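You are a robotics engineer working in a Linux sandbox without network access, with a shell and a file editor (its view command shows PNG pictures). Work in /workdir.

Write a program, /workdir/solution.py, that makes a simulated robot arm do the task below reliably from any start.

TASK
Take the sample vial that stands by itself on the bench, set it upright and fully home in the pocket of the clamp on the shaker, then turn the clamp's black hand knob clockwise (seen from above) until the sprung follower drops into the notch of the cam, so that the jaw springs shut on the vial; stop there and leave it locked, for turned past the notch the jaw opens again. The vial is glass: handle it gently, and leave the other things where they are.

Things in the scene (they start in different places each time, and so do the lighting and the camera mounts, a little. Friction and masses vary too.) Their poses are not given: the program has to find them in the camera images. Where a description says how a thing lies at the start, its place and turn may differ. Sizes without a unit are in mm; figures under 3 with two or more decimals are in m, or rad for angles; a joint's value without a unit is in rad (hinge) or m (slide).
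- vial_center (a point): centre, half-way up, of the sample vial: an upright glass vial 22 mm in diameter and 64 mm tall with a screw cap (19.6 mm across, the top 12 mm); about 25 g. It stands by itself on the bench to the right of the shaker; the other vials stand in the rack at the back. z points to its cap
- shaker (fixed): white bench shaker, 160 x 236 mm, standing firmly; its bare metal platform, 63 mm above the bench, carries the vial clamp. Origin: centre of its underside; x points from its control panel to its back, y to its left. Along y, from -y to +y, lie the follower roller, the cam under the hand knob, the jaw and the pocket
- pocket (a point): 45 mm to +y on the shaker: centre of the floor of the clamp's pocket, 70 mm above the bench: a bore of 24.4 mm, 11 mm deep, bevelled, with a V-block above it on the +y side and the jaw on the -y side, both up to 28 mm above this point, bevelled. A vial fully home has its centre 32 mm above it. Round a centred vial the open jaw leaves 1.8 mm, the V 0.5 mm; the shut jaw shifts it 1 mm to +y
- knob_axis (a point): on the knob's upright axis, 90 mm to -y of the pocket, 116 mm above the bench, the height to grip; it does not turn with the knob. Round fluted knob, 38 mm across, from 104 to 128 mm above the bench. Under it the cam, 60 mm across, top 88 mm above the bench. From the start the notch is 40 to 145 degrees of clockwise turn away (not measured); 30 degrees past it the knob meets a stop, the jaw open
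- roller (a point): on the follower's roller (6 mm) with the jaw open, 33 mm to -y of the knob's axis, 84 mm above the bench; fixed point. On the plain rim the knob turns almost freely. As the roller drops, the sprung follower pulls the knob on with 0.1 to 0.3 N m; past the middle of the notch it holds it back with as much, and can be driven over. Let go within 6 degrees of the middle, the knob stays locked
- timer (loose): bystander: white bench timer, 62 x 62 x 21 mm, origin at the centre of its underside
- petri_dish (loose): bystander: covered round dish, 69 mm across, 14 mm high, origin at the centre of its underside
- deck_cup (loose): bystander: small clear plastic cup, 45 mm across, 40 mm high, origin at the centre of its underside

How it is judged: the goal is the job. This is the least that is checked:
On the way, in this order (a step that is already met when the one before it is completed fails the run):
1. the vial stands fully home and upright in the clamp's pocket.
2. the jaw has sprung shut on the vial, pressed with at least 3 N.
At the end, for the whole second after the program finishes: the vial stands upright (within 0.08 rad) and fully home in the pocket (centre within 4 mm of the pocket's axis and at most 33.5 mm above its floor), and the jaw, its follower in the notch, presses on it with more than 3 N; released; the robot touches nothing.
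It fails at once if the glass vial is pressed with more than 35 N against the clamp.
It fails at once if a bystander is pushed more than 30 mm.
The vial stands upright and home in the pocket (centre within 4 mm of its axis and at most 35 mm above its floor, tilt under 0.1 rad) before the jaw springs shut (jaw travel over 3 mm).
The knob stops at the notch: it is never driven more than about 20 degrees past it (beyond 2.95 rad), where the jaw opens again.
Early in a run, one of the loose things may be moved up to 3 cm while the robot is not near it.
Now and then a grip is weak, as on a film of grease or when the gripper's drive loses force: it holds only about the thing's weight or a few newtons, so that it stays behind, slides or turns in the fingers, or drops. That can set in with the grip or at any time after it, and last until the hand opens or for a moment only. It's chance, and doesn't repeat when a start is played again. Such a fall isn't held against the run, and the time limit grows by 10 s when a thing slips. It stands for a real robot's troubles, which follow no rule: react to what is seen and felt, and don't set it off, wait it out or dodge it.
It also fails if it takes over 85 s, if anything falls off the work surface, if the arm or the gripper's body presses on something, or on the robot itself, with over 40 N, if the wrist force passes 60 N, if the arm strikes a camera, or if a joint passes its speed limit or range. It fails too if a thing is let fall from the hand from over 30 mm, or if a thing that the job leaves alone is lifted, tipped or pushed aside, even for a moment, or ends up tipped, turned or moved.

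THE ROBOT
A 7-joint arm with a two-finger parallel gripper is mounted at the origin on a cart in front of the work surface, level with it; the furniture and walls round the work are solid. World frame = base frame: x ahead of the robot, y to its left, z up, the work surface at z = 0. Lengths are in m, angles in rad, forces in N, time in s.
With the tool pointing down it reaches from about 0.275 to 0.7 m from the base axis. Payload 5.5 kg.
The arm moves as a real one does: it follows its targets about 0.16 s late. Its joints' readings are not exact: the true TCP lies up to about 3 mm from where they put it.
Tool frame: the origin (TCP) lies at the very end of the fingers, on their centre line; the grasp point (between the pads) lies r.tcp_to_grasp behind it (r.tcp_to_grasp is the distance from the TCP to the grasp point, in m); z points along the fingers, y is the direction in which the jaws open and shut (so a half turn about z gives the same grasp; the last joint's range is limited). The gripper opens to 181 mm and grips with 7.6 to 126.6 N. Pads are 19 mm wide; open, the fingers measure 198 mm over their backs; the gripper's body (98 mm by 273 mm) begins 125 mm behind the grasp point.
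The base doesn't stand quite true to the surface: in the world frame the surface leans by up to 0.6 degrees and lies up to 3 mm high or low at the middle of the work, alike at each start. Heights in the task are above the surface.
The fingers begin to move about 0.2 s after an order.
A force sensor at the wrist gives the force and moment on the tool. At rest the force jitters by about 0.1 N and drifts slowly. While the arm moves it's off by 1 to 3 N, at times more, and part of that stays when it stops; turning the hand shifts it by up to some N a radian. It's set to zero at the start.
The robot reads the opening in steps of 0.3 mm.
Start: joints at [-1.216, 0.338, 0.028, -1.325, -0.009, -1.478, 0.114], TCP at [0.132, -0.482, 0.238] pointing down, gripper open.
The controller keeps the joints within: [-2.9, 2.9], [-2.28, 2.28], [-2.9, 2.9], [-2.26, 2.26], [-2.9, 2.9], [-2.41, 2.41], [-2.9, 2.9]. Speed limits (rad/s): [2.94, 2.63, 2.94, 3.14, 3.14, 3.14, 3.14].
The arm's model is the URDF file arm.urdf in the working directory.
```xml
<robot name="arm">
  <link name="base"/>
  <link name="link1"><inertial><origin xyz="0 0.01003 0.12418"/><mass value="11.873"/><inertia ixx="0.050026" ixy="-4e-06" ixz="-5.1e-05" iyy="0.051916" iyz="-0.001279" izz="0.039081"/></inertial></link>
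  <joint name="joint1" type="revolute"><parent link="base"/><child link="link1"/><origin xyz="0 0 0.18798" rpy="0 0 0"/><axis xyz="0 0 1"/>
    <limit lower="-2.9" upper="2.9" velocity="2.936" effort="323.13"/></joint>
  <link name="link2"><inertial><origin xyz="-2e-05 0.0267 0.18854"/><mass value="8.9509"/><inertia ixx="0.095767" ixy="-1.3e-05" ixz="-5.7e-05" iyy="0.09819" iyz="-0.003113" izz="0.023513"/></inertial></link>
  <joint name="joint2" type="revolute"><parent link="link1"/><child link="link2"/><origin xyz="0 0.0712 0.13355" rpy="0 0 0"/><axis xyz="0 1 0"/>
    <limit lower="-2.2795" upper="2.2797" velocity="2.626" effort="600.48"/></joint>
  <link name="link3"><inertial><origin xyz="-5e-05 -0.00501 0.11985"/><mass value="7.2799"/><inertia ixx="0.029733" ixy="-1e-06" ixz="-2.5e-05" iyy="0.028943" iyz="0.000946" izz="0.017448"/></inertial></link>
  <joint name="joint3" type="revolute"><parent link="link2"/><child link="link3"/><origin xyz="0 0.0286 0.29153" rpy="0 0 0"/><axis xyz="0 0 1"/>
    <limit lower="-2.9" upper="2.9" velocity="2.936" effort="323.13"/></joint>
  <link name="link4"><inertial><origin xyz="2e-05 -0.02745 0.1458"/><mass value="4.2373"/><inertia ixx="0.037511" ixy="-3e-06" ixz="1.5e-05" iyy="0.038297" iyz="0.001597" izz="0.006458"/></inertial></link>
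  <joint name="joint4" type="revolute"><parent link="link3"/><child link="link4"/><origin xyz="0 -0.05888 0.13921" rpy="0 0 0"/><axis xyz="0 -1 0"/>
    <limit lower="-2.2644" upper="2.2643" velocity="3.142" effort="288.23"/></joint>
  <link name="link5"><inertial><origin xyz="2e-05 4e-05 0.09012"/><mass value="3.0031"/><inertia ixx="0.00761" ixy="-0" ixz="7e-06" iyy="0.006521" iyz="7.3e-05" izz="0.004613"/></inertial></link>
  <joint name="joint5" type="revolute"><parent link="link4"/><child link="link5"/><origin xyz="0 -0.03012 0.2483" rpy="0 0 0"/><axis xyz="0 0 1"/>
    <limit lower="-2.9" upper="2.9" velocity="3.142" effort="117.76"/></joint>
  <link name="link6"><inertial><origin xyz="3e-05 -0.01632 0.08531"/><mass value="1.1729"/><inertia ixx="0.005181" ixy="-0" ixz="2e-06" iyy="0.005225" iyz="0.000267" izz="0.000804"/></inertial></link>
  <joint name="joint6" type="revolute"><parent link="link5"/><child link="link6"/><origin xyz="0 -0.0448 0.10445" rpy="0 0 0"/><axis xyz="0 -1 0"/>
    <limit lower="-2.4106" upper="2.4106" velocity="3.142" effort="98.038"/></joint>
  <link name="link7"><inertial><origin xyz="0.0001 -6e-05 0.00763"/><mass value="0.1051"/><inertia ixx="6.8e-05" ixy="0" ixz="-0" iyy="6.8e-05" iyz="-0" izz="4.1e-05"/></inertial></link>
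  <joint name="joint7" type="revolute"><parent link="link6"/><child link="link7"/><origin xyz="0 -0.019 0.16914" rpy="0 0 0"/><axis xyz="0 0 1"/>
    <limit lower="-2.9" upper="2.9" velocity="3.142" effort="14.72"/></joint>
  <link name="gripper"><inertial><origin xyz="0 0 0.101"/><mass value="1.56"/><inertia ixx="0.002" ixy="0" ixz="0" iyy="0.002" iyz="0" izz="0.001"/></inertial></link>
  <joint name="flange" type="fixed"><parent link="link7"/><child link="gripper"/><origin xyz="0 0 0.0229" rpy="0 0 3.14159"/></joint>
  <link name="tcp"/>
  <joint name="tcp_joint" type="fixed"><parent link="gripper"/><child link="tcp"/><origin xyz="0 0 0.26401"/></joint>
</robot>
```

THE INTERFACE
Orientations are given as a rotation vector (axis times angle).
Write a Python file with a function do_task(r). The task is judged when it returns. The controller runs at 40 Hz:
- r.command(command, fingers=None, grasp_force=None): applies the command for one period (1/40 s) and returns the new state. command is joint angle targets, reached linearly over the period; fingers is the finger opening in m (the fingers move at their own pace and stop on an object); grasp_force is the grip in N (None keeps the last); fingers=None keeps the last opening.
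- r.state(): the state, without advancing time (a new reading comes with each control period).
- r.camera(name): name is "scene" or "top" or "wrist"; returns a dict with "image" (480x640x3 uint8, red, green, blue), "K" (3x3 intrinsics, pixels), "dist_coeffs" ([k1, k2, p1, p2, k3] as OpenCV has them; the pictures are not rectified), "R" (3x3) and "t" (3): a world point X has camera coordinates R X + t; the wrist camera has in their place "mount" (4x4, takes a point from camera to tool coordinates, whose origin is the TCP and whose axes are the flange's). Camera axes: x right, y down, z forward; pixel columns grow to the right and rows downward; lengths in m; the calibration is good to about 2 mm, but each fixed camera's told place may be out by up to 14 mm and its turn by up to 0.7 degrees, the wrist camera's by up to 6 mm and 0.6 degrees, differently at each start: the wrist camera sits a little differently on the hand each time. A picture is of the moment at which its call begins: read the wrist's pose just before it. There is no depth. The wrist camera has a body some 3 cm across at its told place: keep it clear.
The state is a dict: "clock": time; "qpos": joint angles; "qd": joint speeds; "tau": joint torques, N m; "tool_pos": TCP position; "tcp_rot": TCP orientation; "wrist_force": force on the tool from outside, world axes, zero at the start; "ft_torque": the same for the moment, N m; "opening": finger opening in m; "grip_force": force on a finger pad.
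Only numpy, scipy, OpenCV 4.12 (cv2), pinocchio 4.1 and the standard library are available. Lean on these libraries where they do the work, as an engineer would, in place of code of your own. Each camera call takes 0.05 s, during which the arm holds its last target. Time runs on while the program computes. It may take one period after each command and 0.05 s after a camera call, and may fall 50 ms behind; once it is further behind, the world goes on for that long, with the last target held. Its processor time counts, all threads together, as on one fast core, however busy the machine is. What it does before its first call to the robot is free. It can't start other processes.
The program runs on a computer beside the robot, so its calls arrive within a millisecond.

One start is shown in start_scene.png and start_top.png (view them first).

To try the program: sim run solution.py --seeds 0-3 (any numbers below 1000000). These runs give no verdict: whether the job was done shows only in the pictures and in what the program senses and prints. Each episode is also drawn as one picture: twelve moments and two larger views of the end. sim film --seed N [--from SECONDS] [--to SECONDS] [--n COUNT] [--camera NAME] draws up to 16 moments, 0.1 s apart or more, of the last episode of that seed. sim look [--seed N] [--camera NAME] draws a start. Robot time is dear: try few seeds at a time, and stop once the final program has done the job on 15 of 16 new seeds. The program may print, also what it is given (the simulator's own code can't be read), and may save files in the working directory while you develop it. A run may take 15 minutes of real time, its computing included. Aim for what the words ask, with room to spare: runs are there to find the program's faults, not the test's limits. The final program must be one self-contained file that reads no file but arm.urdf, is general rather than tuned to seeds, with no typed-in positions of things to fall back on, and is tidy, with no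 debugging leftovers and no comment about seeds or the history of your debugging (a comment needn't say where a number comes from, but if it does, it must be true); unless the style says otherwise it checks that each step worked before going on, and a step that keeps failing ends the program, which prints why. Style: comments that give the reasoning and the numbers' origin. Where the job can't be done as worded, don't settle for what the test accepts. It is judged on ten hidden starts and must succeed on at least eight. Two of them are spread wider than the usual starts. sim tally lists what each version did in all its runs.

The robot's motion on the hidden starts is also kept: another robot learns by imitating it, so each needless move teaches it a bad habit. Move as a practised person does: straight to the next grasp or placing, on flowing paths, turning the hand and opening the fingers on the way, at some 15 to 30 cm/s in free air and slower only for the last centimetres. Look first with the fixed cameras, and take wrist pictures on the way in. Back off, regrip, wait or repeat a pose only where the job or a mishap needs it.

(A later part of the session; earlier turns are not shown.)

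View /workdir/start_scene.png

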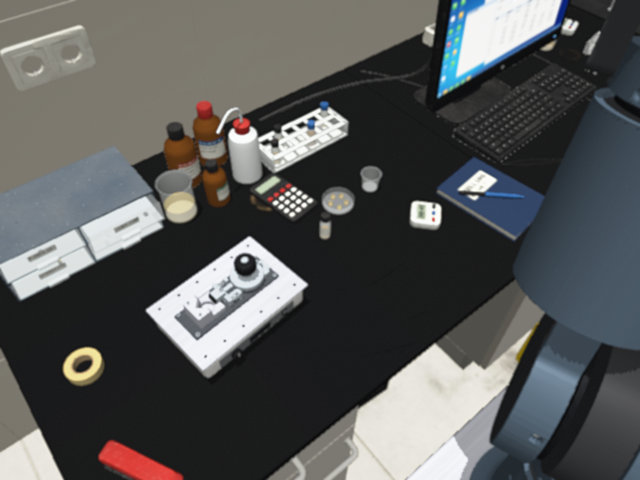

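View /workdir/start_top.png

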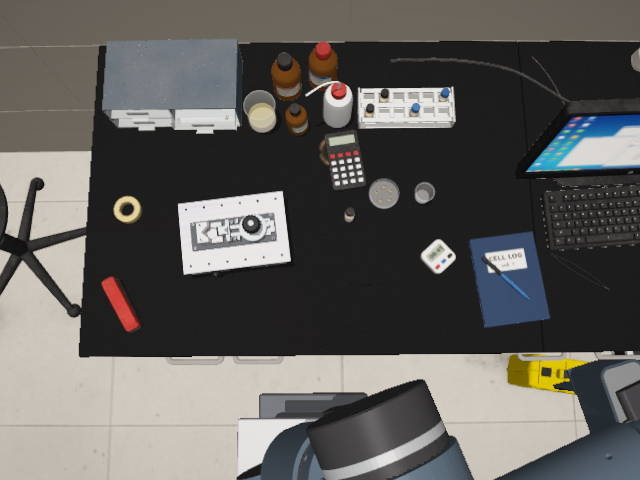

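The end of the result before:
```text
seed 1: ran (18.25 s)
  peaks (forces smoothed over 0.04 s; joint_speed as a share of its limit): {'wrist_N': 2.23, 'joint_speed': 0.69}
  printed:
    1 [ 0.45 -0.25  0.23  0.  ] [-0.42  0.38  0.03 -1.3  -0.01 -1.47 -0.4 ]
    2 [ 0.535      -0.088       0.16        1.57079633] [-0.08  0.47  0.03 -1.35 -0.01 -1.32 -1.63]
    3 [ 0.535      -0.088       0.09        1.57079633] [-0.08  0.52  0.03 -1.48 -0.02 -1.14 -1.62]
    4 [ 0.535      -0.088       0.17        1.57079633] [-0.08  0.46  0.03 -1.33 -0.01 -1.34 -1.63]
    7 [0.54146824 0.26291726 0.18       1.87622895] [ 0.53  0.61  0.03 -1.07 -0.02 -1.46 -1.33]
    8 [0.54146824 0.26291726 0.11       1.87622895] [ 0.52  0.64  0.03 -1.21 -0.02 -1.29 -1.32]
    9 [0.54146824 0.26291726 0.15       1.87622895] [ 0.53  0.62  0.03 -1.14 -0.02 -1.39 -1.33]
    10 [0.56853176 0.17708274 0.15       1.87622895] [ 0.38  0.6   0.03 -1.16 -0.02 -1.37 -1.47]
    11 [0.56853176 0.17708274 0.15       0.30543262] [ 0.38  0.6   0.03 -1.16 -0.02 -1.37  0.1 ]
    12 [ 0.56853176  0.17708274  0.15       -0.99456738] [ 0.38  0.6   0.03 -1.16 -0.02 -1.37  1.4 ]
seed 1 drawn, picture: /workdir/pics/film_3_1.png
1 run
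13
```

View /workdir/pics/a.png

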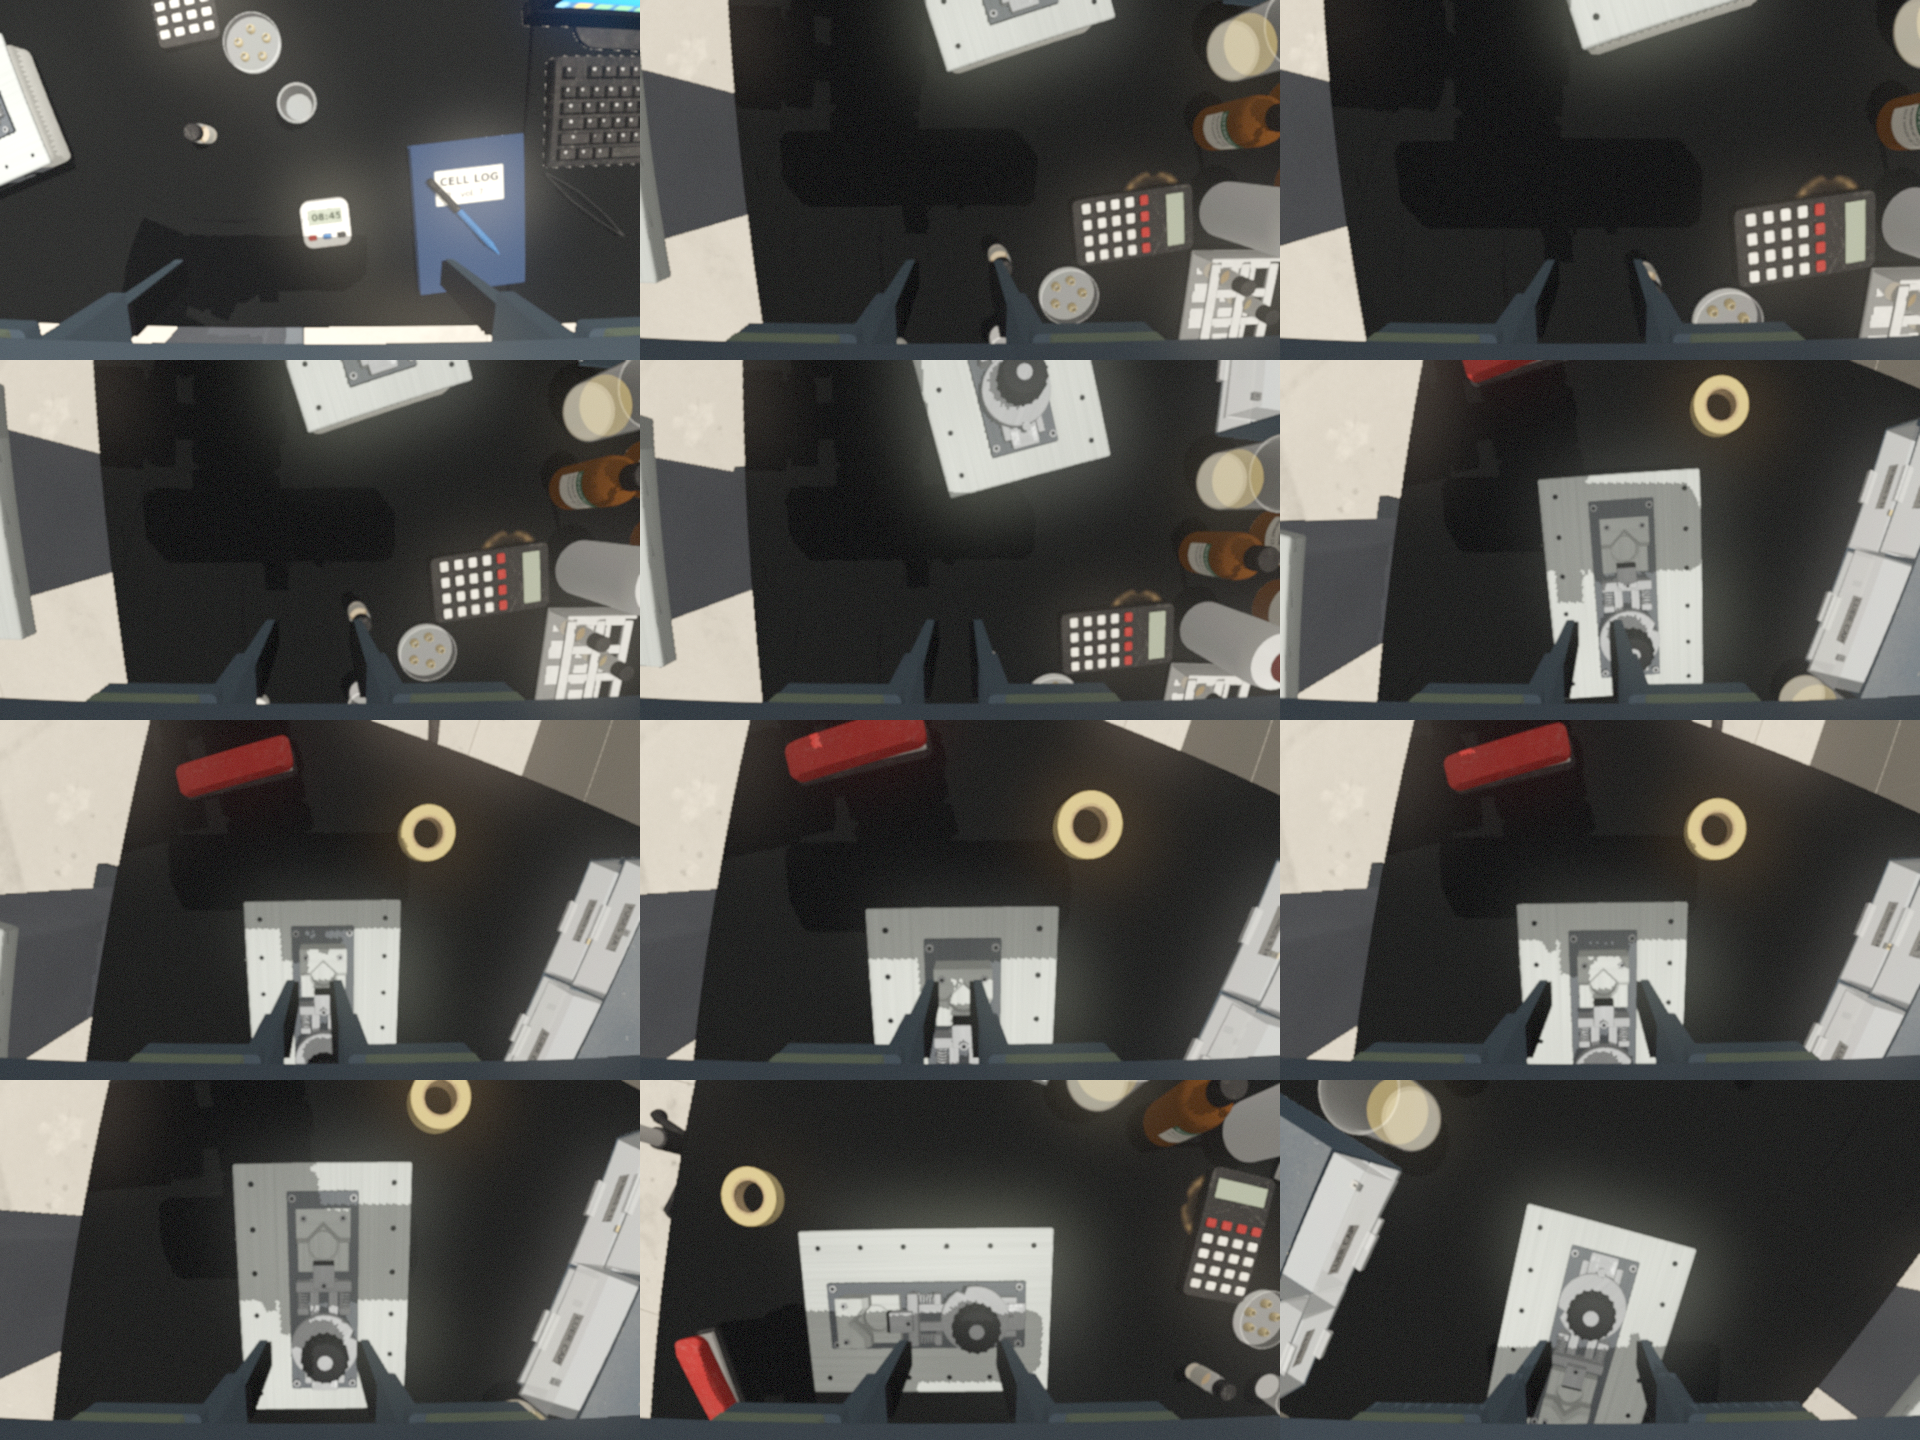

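```bash
cd /workdir; python - <<'E'
import pickle,cv2,numpy as np
sh,log=pickle.load(open('/workdir/data/p1.pkl','rb'))
def cr(i,x,y,w=200,h=200,f=4): return cv2.resize(sh[i][1]['image'][y:y+h,x:x+w,::-1],None,fx=f,fy=f,interpolation=cv2.INTER_CUBIC)
cv2.imwrite('pics/a.png',np.vstack([np.hstack([cr(10,220,140),cr(11,220,145)]),np.hstack([cr(12,220,130),cr(8,220,150)])]))
g=lambda a:(255*(a/255.)**0.6).astype(np.uint8)
cv2.imwrite('pics/b.png',g(np.hstack([cr(1,160,90,90,90,8),cr(2,310,210,90,90,8)])))
E
```

View /workdir/pics/a.png

View /workdir/pics/b.png

View /workdir/pics/film_3_1.png

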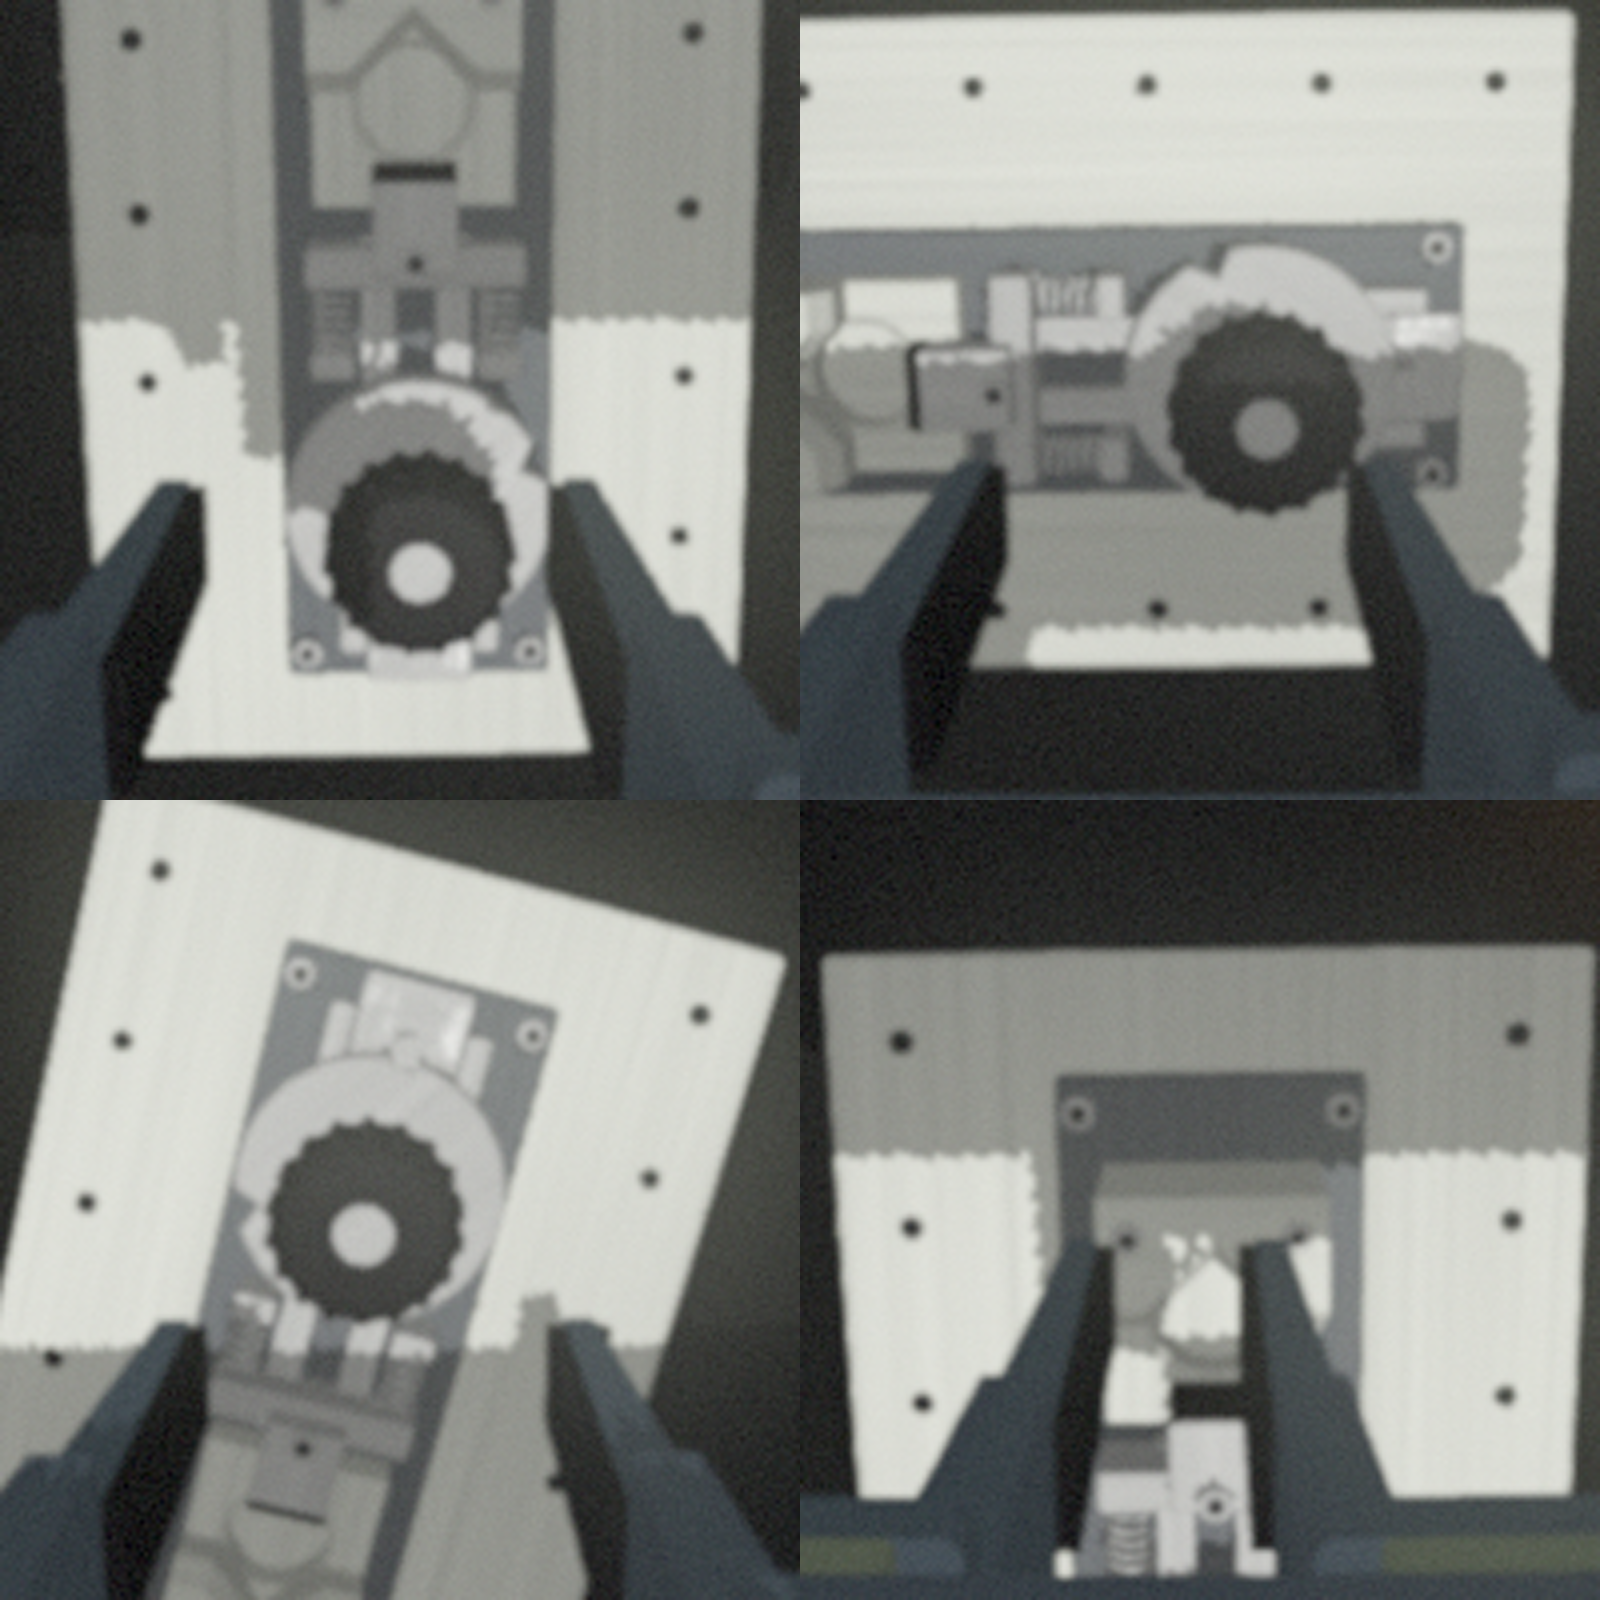

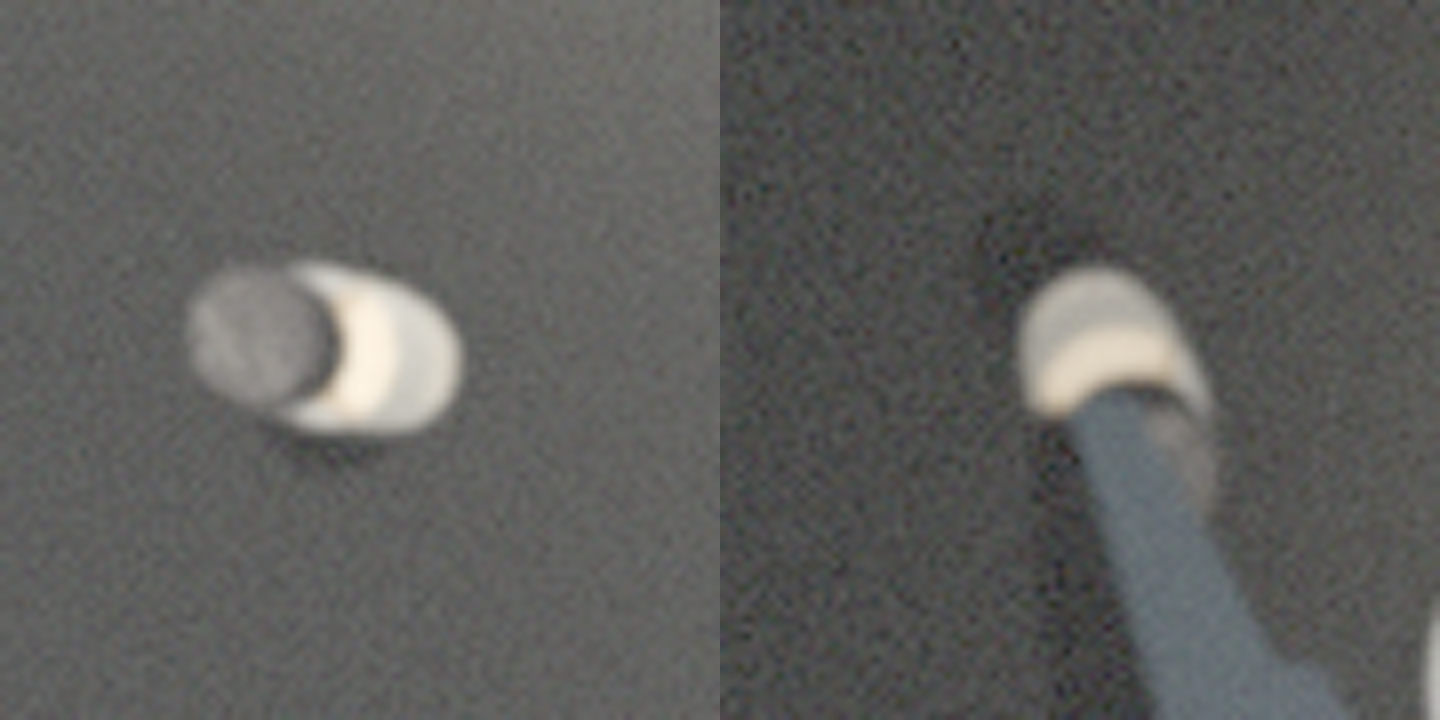

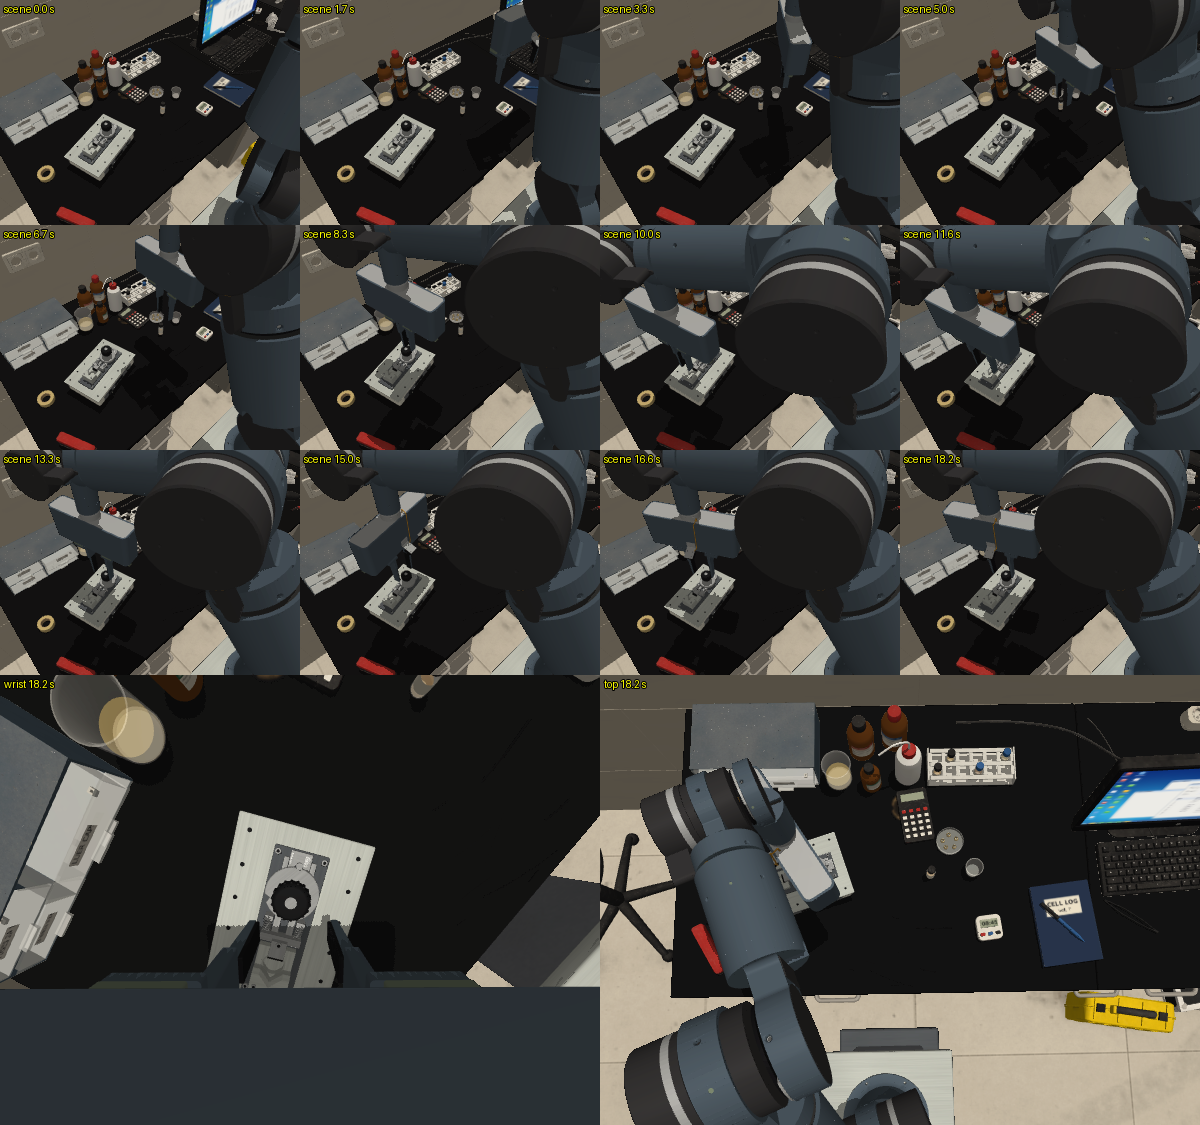

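```bash
cd /workdir; cat > dev/c.py <<'E'
import pickle,cv2,numpy as np
from scipy.spatial.transform import Rotation as Rot
from scipy.optimize import least_squares
np.set_printoptions(precision=2,suppress=True,linewidth=160)
def T6(v):
    T=np.eye(4); T[:3,:3]=Rot.from_rotvec(v[3:]).as_matrix(); T[:3,3]=v[:3]; return T
def tool(s): return T6(np.r_[s['tool_pos'],s['tcp_rot']])
def proj(c,Tcw,P):
    P=P@Tcw[:3,:3].T+Tcw[:3,3]; u=P[...,:2]/P[...,2:]
    u=u*(1+c['dist_coeffs'][0]*(u**2).sum(-1,keepdims=True)); return u*c['K'][0,0]+c['K'][:2,2]
def dots(im):
    g=im.astype(np.float32).mean(2); g=cv2.GaussianBlur(g,(0,0),0.7)
    bg=cv2.morphologyEx(g,cv2.MORPH_CLOSE,cv2.getStructuringElement(cv2.MORPH_ELLIPSE,(11,11)))
    d=(bg-g)/(bg+10); n,l,st,ce=cv2.connectedComponentsWithStats(((d>0.25)&(bg>80)).astype(np.uint8))
    out=[]
    for i in range(1,n):
        x,y,w,h,a=st[i]
        if 4<=a<60 and max(w,h)<10 and abs(w-h)<3:
            W=np.clip(d[y-1:y+h+1,x-1:x+w+1]-0.15,0,None)
            if W.size==0: continue
            m=cv2.moments(W); out.append([x-1+m['m10']/m['m00'],y-1+m['m01']/m['m00']])
    return np.array(out)
E
cat > dev/ba.py <<'E'
from c import *
sh,log=pickle.load(open('data/p1.pkl','rb'))
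H=np.array([[x,y,0.063] for x in (-.064,.064) for y in (-.095,-.057,-.019,.019,.057,.095)])
S0=np.array([0.555,0.22,0,0,0,np.radians(17.5)])
obs=[]
for i in (2,3,5,6,7,8,9,10,11,12):
    s,c=sh[i]; d=dots(c['image']); p=proj(c,np.linalg.inv(tool(s)@c['mount'])@T6(S0),H)
    for j in range(12):
        e=np.linalg.norm(d-p[j],axis=1); k=e.argmin()
        if e[k]<14: obs.append((i,j,d[k]))
print(len(obs))
def res(v):
    S=T6(v[:6]); M=T6(v[6:12]); Hh=H*[v[12],v[13],1]
    return np.r_[np.concatenate([proj(sh[i][1],np.linalg.inv(tool(sh[i][0])@sh[i][1]['mount']@M)@S,Hh[j])-u for i,j,u in obs]),v[6:9]/.004*.2,v[9:12]/.006*.2]
o=least_squares(res,np.r_[S0,np.zeros(6),1,1],loss='soft_l1',f_scale=.3); v=o.x
print(v[:12]*1000,v[12]*64,v[13]*38)
R=res(v)[:-6].reshape(-1,2)
for i in sorted({a[0] for a in obs}): print(i,R[[a[0]==i for a in obs]].ravel())
Mt=sh[0][1]['mount']@T6(v[6:12]); print(Mt*1000)
# rectified views
ims=[]
for i,z in ((10,.063),(11,.063),(10,.081),(11,.098)):
    s,c=sh[i]; X,Y=np.meshgrid(np.arange(.09,-.09,-.00025),np.arange(.125,-.125,-.00025),indexing='ij')
    u=proj(c,np.linalg.inv(tool(s)@Mt)@T6(v[:6]),np.stack([X,Y,0*X+z],-1)).astype(np.float32)
    im=cv2.remap(c['image'],u[...,0],u[...,1],cv2.INTER_CUBIC)[...,::-1].copy()
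    for y in(.045,-.045): cv2.drawMarker(im,(int((.125-y)*4000),360),(0,0,255),markerSize=10)
    cv2.circle(im,(320,360),49,(0,255,0)); cv2.rectangle(im,(28,40),(972,680),(0,255,0))
    ims.append(im)
cv2.imwrite('pics/a.png',np.vstack([np.hstack(ims[:2]),np.hstack(ims[2:])]))
# finger overlay
ims=[]
for i in (0,10,11,8):
    s,c=sh[i]; im=cv2.resize(c['image'][...,::-1],None,fx=6,fy=6,interpolation=cv2.INTER_CUBIC); im=(255*(im/255.)**.6).astype(np.uint8)
    for sg in(-1,1):
        for x in(-.0095,.0095):
            for z in np.arange(0,-.08,-.01):
                u=proj(c,np.linalg.inv(Mt),np.array([x,sg*s['opening']/2,z])); cv2.circle(im,tuple(((u+.5)*6-.5).round().astype(int)),2,(0,0,255),-1)
    ims.append(im[245*6:350*6,(235 if i else 380)*6:(235 if i else 380)*6+1000])
cv2.imwrite('pics/b.png',np.vstack([np.hstack(ims[:2]),np.hstack(ims[2:])]))
t=np.array([s['clock'] for q,s in log]); 
for q,s in log[290:345]: print(round(s['clock'],3),q[0].round(4),s['qpos'][0].round(4),s['qd'][0].round(3),s['wrist_force'],s['ft_torque']*100,s['opening'])
E
PYTHONPATH=dev python dev/ba.py
```

View /workdir/pics/a.png

View /workdir/pics/b.png

```text
Traceback (most recent call last):
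  File "/workdir/dev/ba.py", line 1, in <module>
    from c import *
  File "/workdir/dev/c.py", line 1, in <module>
    import pickle,cv2,numpy as np
ModuleNotFoundError: No module named 'cv2'
```

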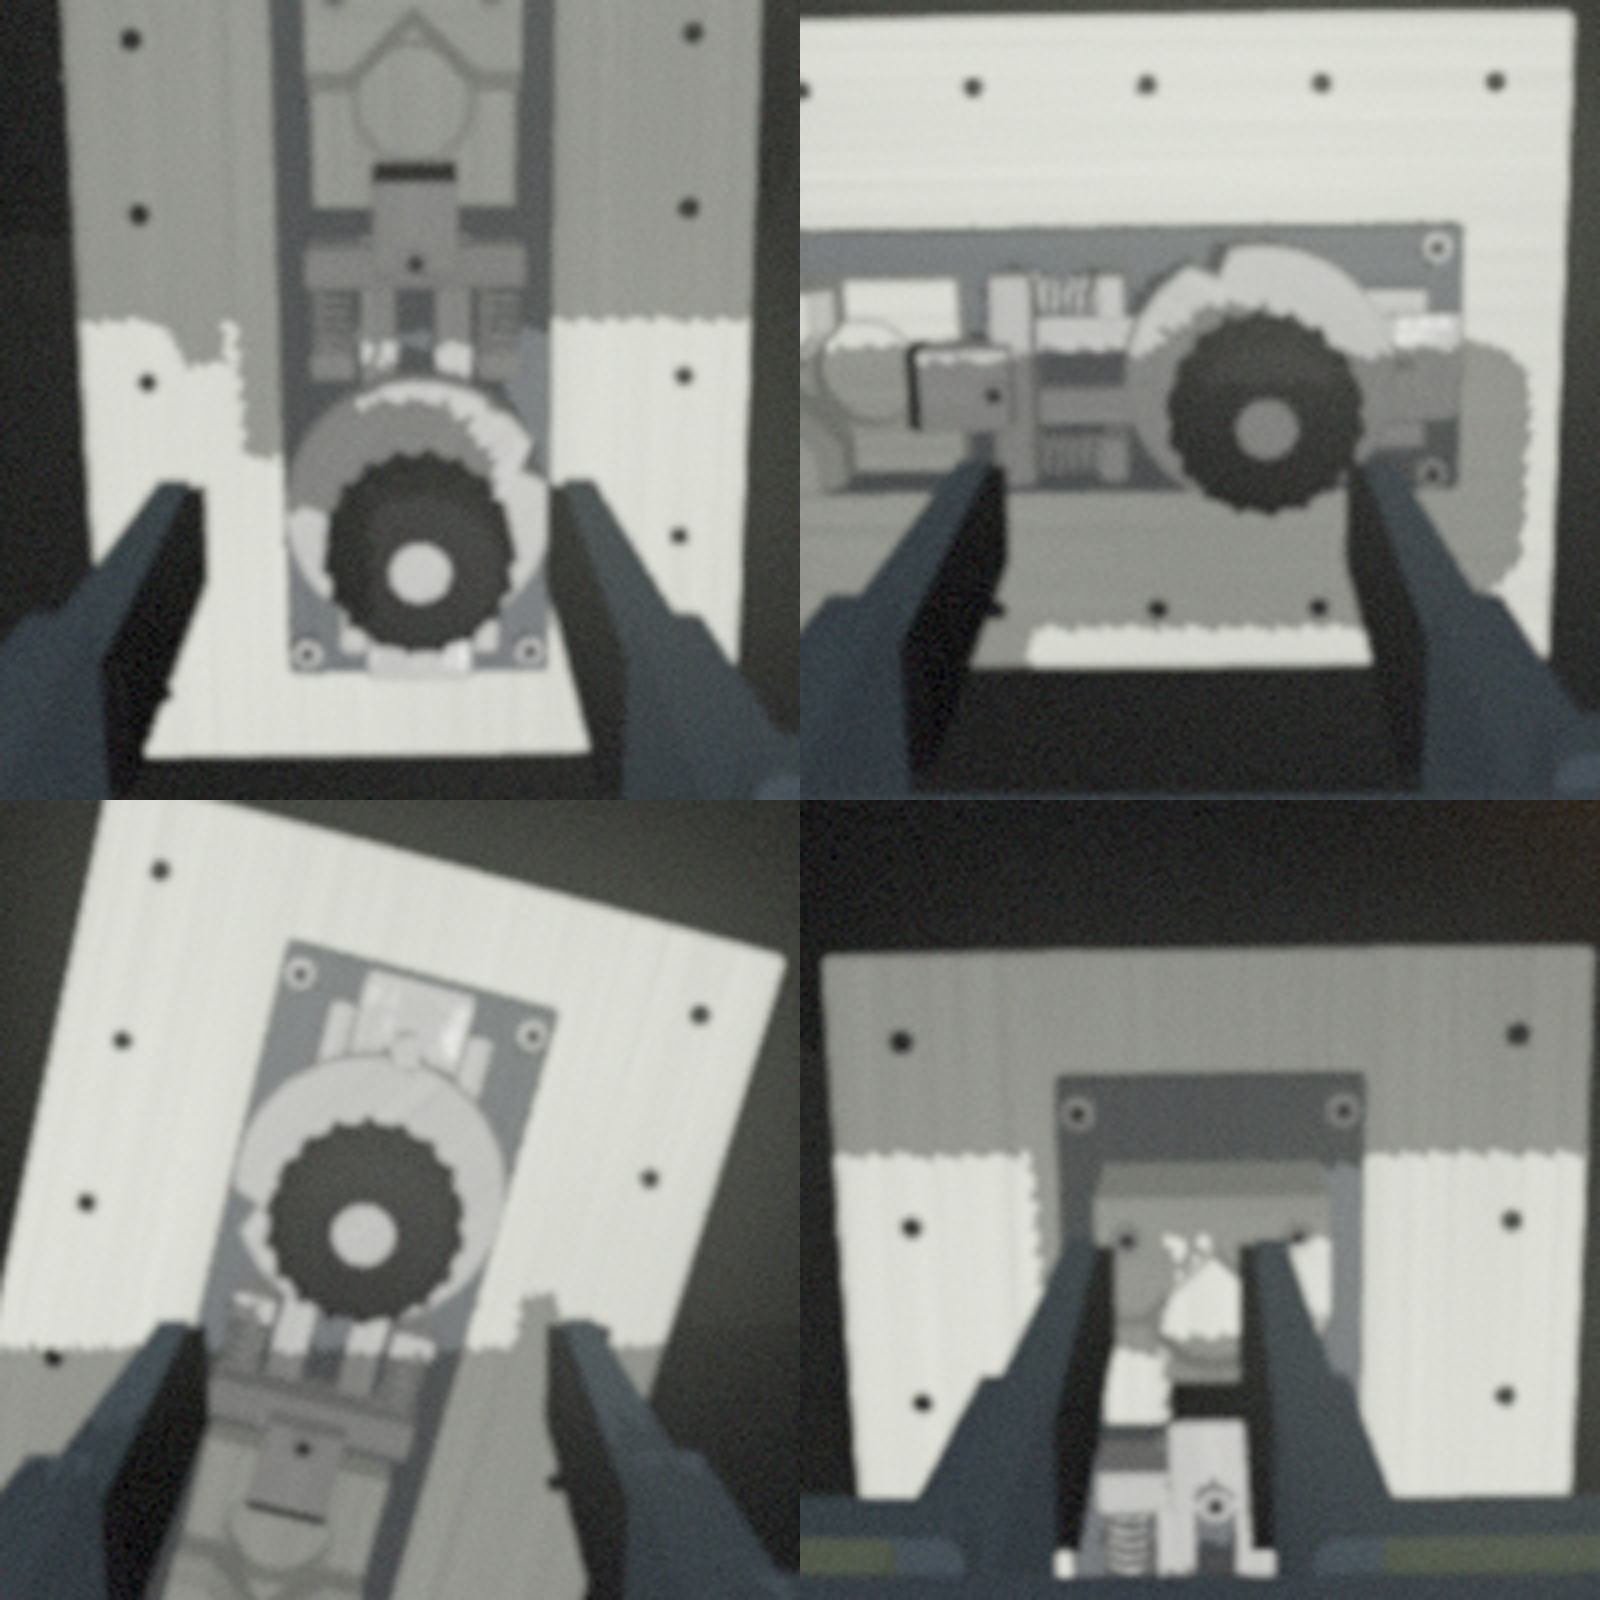

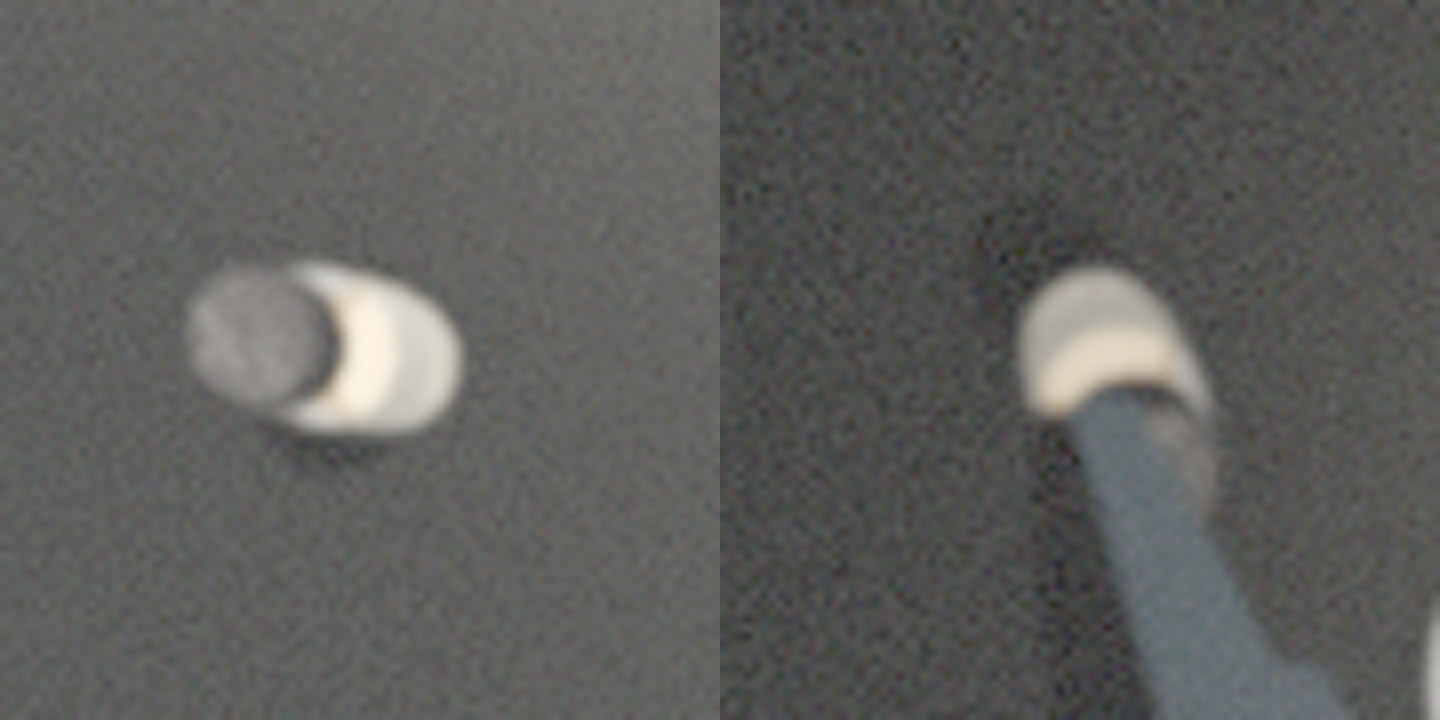

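```bash
cd /workdir; python dev/ba.py
```

```text
8
[ 544.75  216.61   59.78  133.88   94.31  451.75   -9.77  -16.96   -1.57 -122.68   -4.7  -170.23] 53.83798166916618 32.023485288506926
6 [-0.15 -0.08]
7 [-4.53 -0.03]
9 [ 3.54 -0.06  0.18  0.16]
11 [-0.14  0.23 -0.12  0.61  0.35 -0.16 -0.   -0.82]
[[ 161.35 -927.03 -338.49   97.56]
 [ 985.54  169.33    6.05   -8.21]
 [  51.7  -334.57  940.95 -242.93]
 [   0.      0.      0.   1000.  ]]
7.525 0.0581 -0.0033 0.369 [-1.36 -0.12 -0.46] [-5.82  2.88  2.56] 0.021888
7.55 0.0705 0.0062 0.39 [-1.08 -0.32 -0.23] [-4.99  2.67  0.52] 0.021888
7.575 0.0834 0.0162 0.41 [-1.03  0.23 -0.05] [-4.41  2.62  1.15] 0.021888
7.6 0.0967 0.0267 0.43 [-0.75  0.5  -0.54] [-5.73  1.59  1.28] 0.021888
7.675 0.1103 0.06 0.422 [-0.05  1.63  0.12] [17.22 -1.25  1.44] 0.021888
7.7 0.1241 0.07 0.384 [-0.46  1.92  0.4 ] [15.26 -0.86  1.95] 0.021888
7.725 0.1383 0.0793 0.365 [0.   1.05 0.64] [ 5.06 -1.19  1.1 ] 0.021888
7.75 0.1526 0.0884 0.369 [-0.64 -0.3   0.71] [-3.65 -0.26  0.21] 0.021888
7.775 0.1671 0.0979 0.388 [-0.36 -0.23  0.62] [-7.97 -1.6   0.29] 0.021888
7.8 0.1818 0.1079 0.419 [-0.25 -0.26  0.99] [-10.12 -10.11   1.02] 0.021888
7.825 0.1965 0.1188 0.452 [-0.76  0.89  1.15] [-9.24 -5.95  1.54] 0.021888
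7.85 0.2113 0.1305 0.484 [-1.42  0.64 -0.59] [-9.54  2.19  1.47] 0.021888
7.875 0.226 0.143 0.513 [-1.13  0.42 -1.01] [-10.11   6.86   1.2 ] 0.021888
7.9 0.2407 0.1561 0.535 [-1.52  0.18 -0.23] [-8.78  6.52  0.75] 0.021888
7.925 0.2553 0.1697 0.554 [-1.32 -0.29  0.47] [-5.63  5.94  1.63] 0.021888
7.95 0.2698 0.1837 0.567 [0.26 0.61 0.78] [-5.33  2.98  0.51] 0.021888
7.975 0.2841 0.198 0.575 [-0.32  1.23  0.88] [-1.63  0.4   0.73] 0.021888
8.0 0.2981 0.2125 0.58 [-1.04  1.23  0.56] [-0.7   0.26  1.02] 0.021888
8.025 0.312 0.227 0.581 [-0.91  2.08  0.68] [-0.51  0.05  0.72] 0.021888
8.05 0.3255 0.2416 0.58 [-1.4   1.98 -0.59] [1.7  0.04 1.8 ] 0.021888
8.075 0.3387 0.256 0.578 [-1.33  2.06  0.6 ] [1.4  0.47 2.24] 0.021888
8.1 0.3516 0.2704 0.571 [-1.14  1.3   0.52] [ 2.52 -0.84  0.2 ] 0.021888
8.125 0.3641 0.2846 0.564 [ 0.21  1.3  -0.04] [ 3.34  0.17 -0.44] 0.021888
8.15 0.3763 0.2986 0.555 [-0.14  0.63  0.2 ] [4.39 0.18 1.33] 0.021888
8.175 0.388 0.3123 0.544 [-0.57  1.08  0.24] [5.07 0.87 1.39] 0.021888
8.2 0.3992 0.3258 0.534 [-0.61  2.54 -0.66] [4.98 0.35 0.74] 0.021888
8.225 0.41 0.339 0.52 [-0.77  1.93 -0.32] [ 4.69 -1.65  2.24] 0.021888
8.25 0.4203 0.3518 0.505 [-1.58  1.75 -0.06] [ 5.22 -0.11  1.22] 0.021888
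8.275 0.4302 0.3643 0.491 [-0.98  1.39  0.29] [ 7.47  0.02 -0.22] 0.021888
8.3 0.4395 0.3763 0.475 [-1.13  2.36  0.61] [ 6.   -0.07  0.6 ] 0.021888
8.325 0.4483 0.388 0.459 [-1.06  2.1  -0.03] [ 7.02 -0.96 -0.08] 0.021888
8.35 0.4567 0.3992 0.441 [-1.49  1.68 -0.06] [ 6.66 -0.86  2.46] 0.021888
8.375 0.4645 0.41 0.423 [-0.48  1.68  1.19] [7.42 0.11 0.91] 0.021888
8.4 0.4718 0.4204 0.404 [-0.03  1.71  0.38] [ 8.04 -0.26  1.06] 0.021888
8.475 0.4786 0.448 0.314 [-0.17  3.21 -0.39] [21.15 -0.74  1.39] 0.021888
8.5 0.4848 0.4552 0.268 [-0.44  2.89 -0.13] [21.23 -1.69  1.06] 0.021888
8.525 0.4906 0.4614 0.233 [-0.75  2.44 -0.5 ] [13.53 -1.23  1.09] 0.021888
8.55 0.4959 0.4669 0.209 [-0.94  2.04  0.08] [8.68 1.33 1.77] 0.021888
8.575 0.5006 0.472 0.197 [-0.39  1.3  -0.66] [3.36 1.41 0.03] 0.021888
8.6 0.5049 0.4769 0.191 [-1.19  1.94 -0.49] [2.95 2.03 1.66] 0.021888
8.625 0.5087 0.4816 0.187 [-0.65  1.75  0.07] [2.27 1.59 2.16] 0.021888
8.65 0.5121 0.4862 0.184 [-0.87  1.07  0.  ] [2.48 0.04 0.28] 0.021888
8.675 0.515 0.4907 0.179 [-0.83  0.95 -0.43] [ 3.36 -1.64  0.14] 0.021888
8.7 0.5175 0.4951 0.171 [-0.49  1.25 -0.23] [ 4.47 -1.19  1.44] 0.021888
8.725 0.5196 0.4993 0.161 [-0.38  1.59 -0.2 ] [ 6.7  -2.01 -0.2 ] 0.021888
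8.75 0.5213 0.5032 0.15 [-0.18  1.79  0.15] [ 8.02 -2.43  1.25] 0.021888
8.775 0.5227 0.5067 0.136 [-0.26  1.84 -0.06] [ 8.32 -1.06  0.89] 0.021888
8.8 0.5237 0.51 0.122 [-0.45  1.56 -0.03] [ 9.55 -1.54  1.18] 0.021888
8.825 0.5245 0.5129 0.108 [-0.64  1.12 -0.02] [ 8.75 -1.46  2.14] 0.021888
8.85 0.525 0.5154 0.093 [-0.62  1.75  0.14] [11.69  0.28  0.79] 0.021888
8.875 0.5254 0.5176 0.079 [-0.71  1.4   0.13] [ 7.74 -1.52  0.37] 0.021888
8.9 0.5255 0.5194 0.065 [-0.87  1.35 -0.25] [ 7.59 -1.79  0.63] 0.021888
8.925 0.5256 0.5208 0.052 [-0.92  1.56 -0.32] [ 7.64 -1.58  1.51] 0.021888
8.95 0.5256 0.5219 0.039 [-0.82  1.57 -0.45] [ 6.74 -1.79 -0.03] 0.021888
8.975 0.5256 0.5228 0.03 [-0.94  1.52 -0.49] [ 6.35 -0.06  0.05] 0.021888
```

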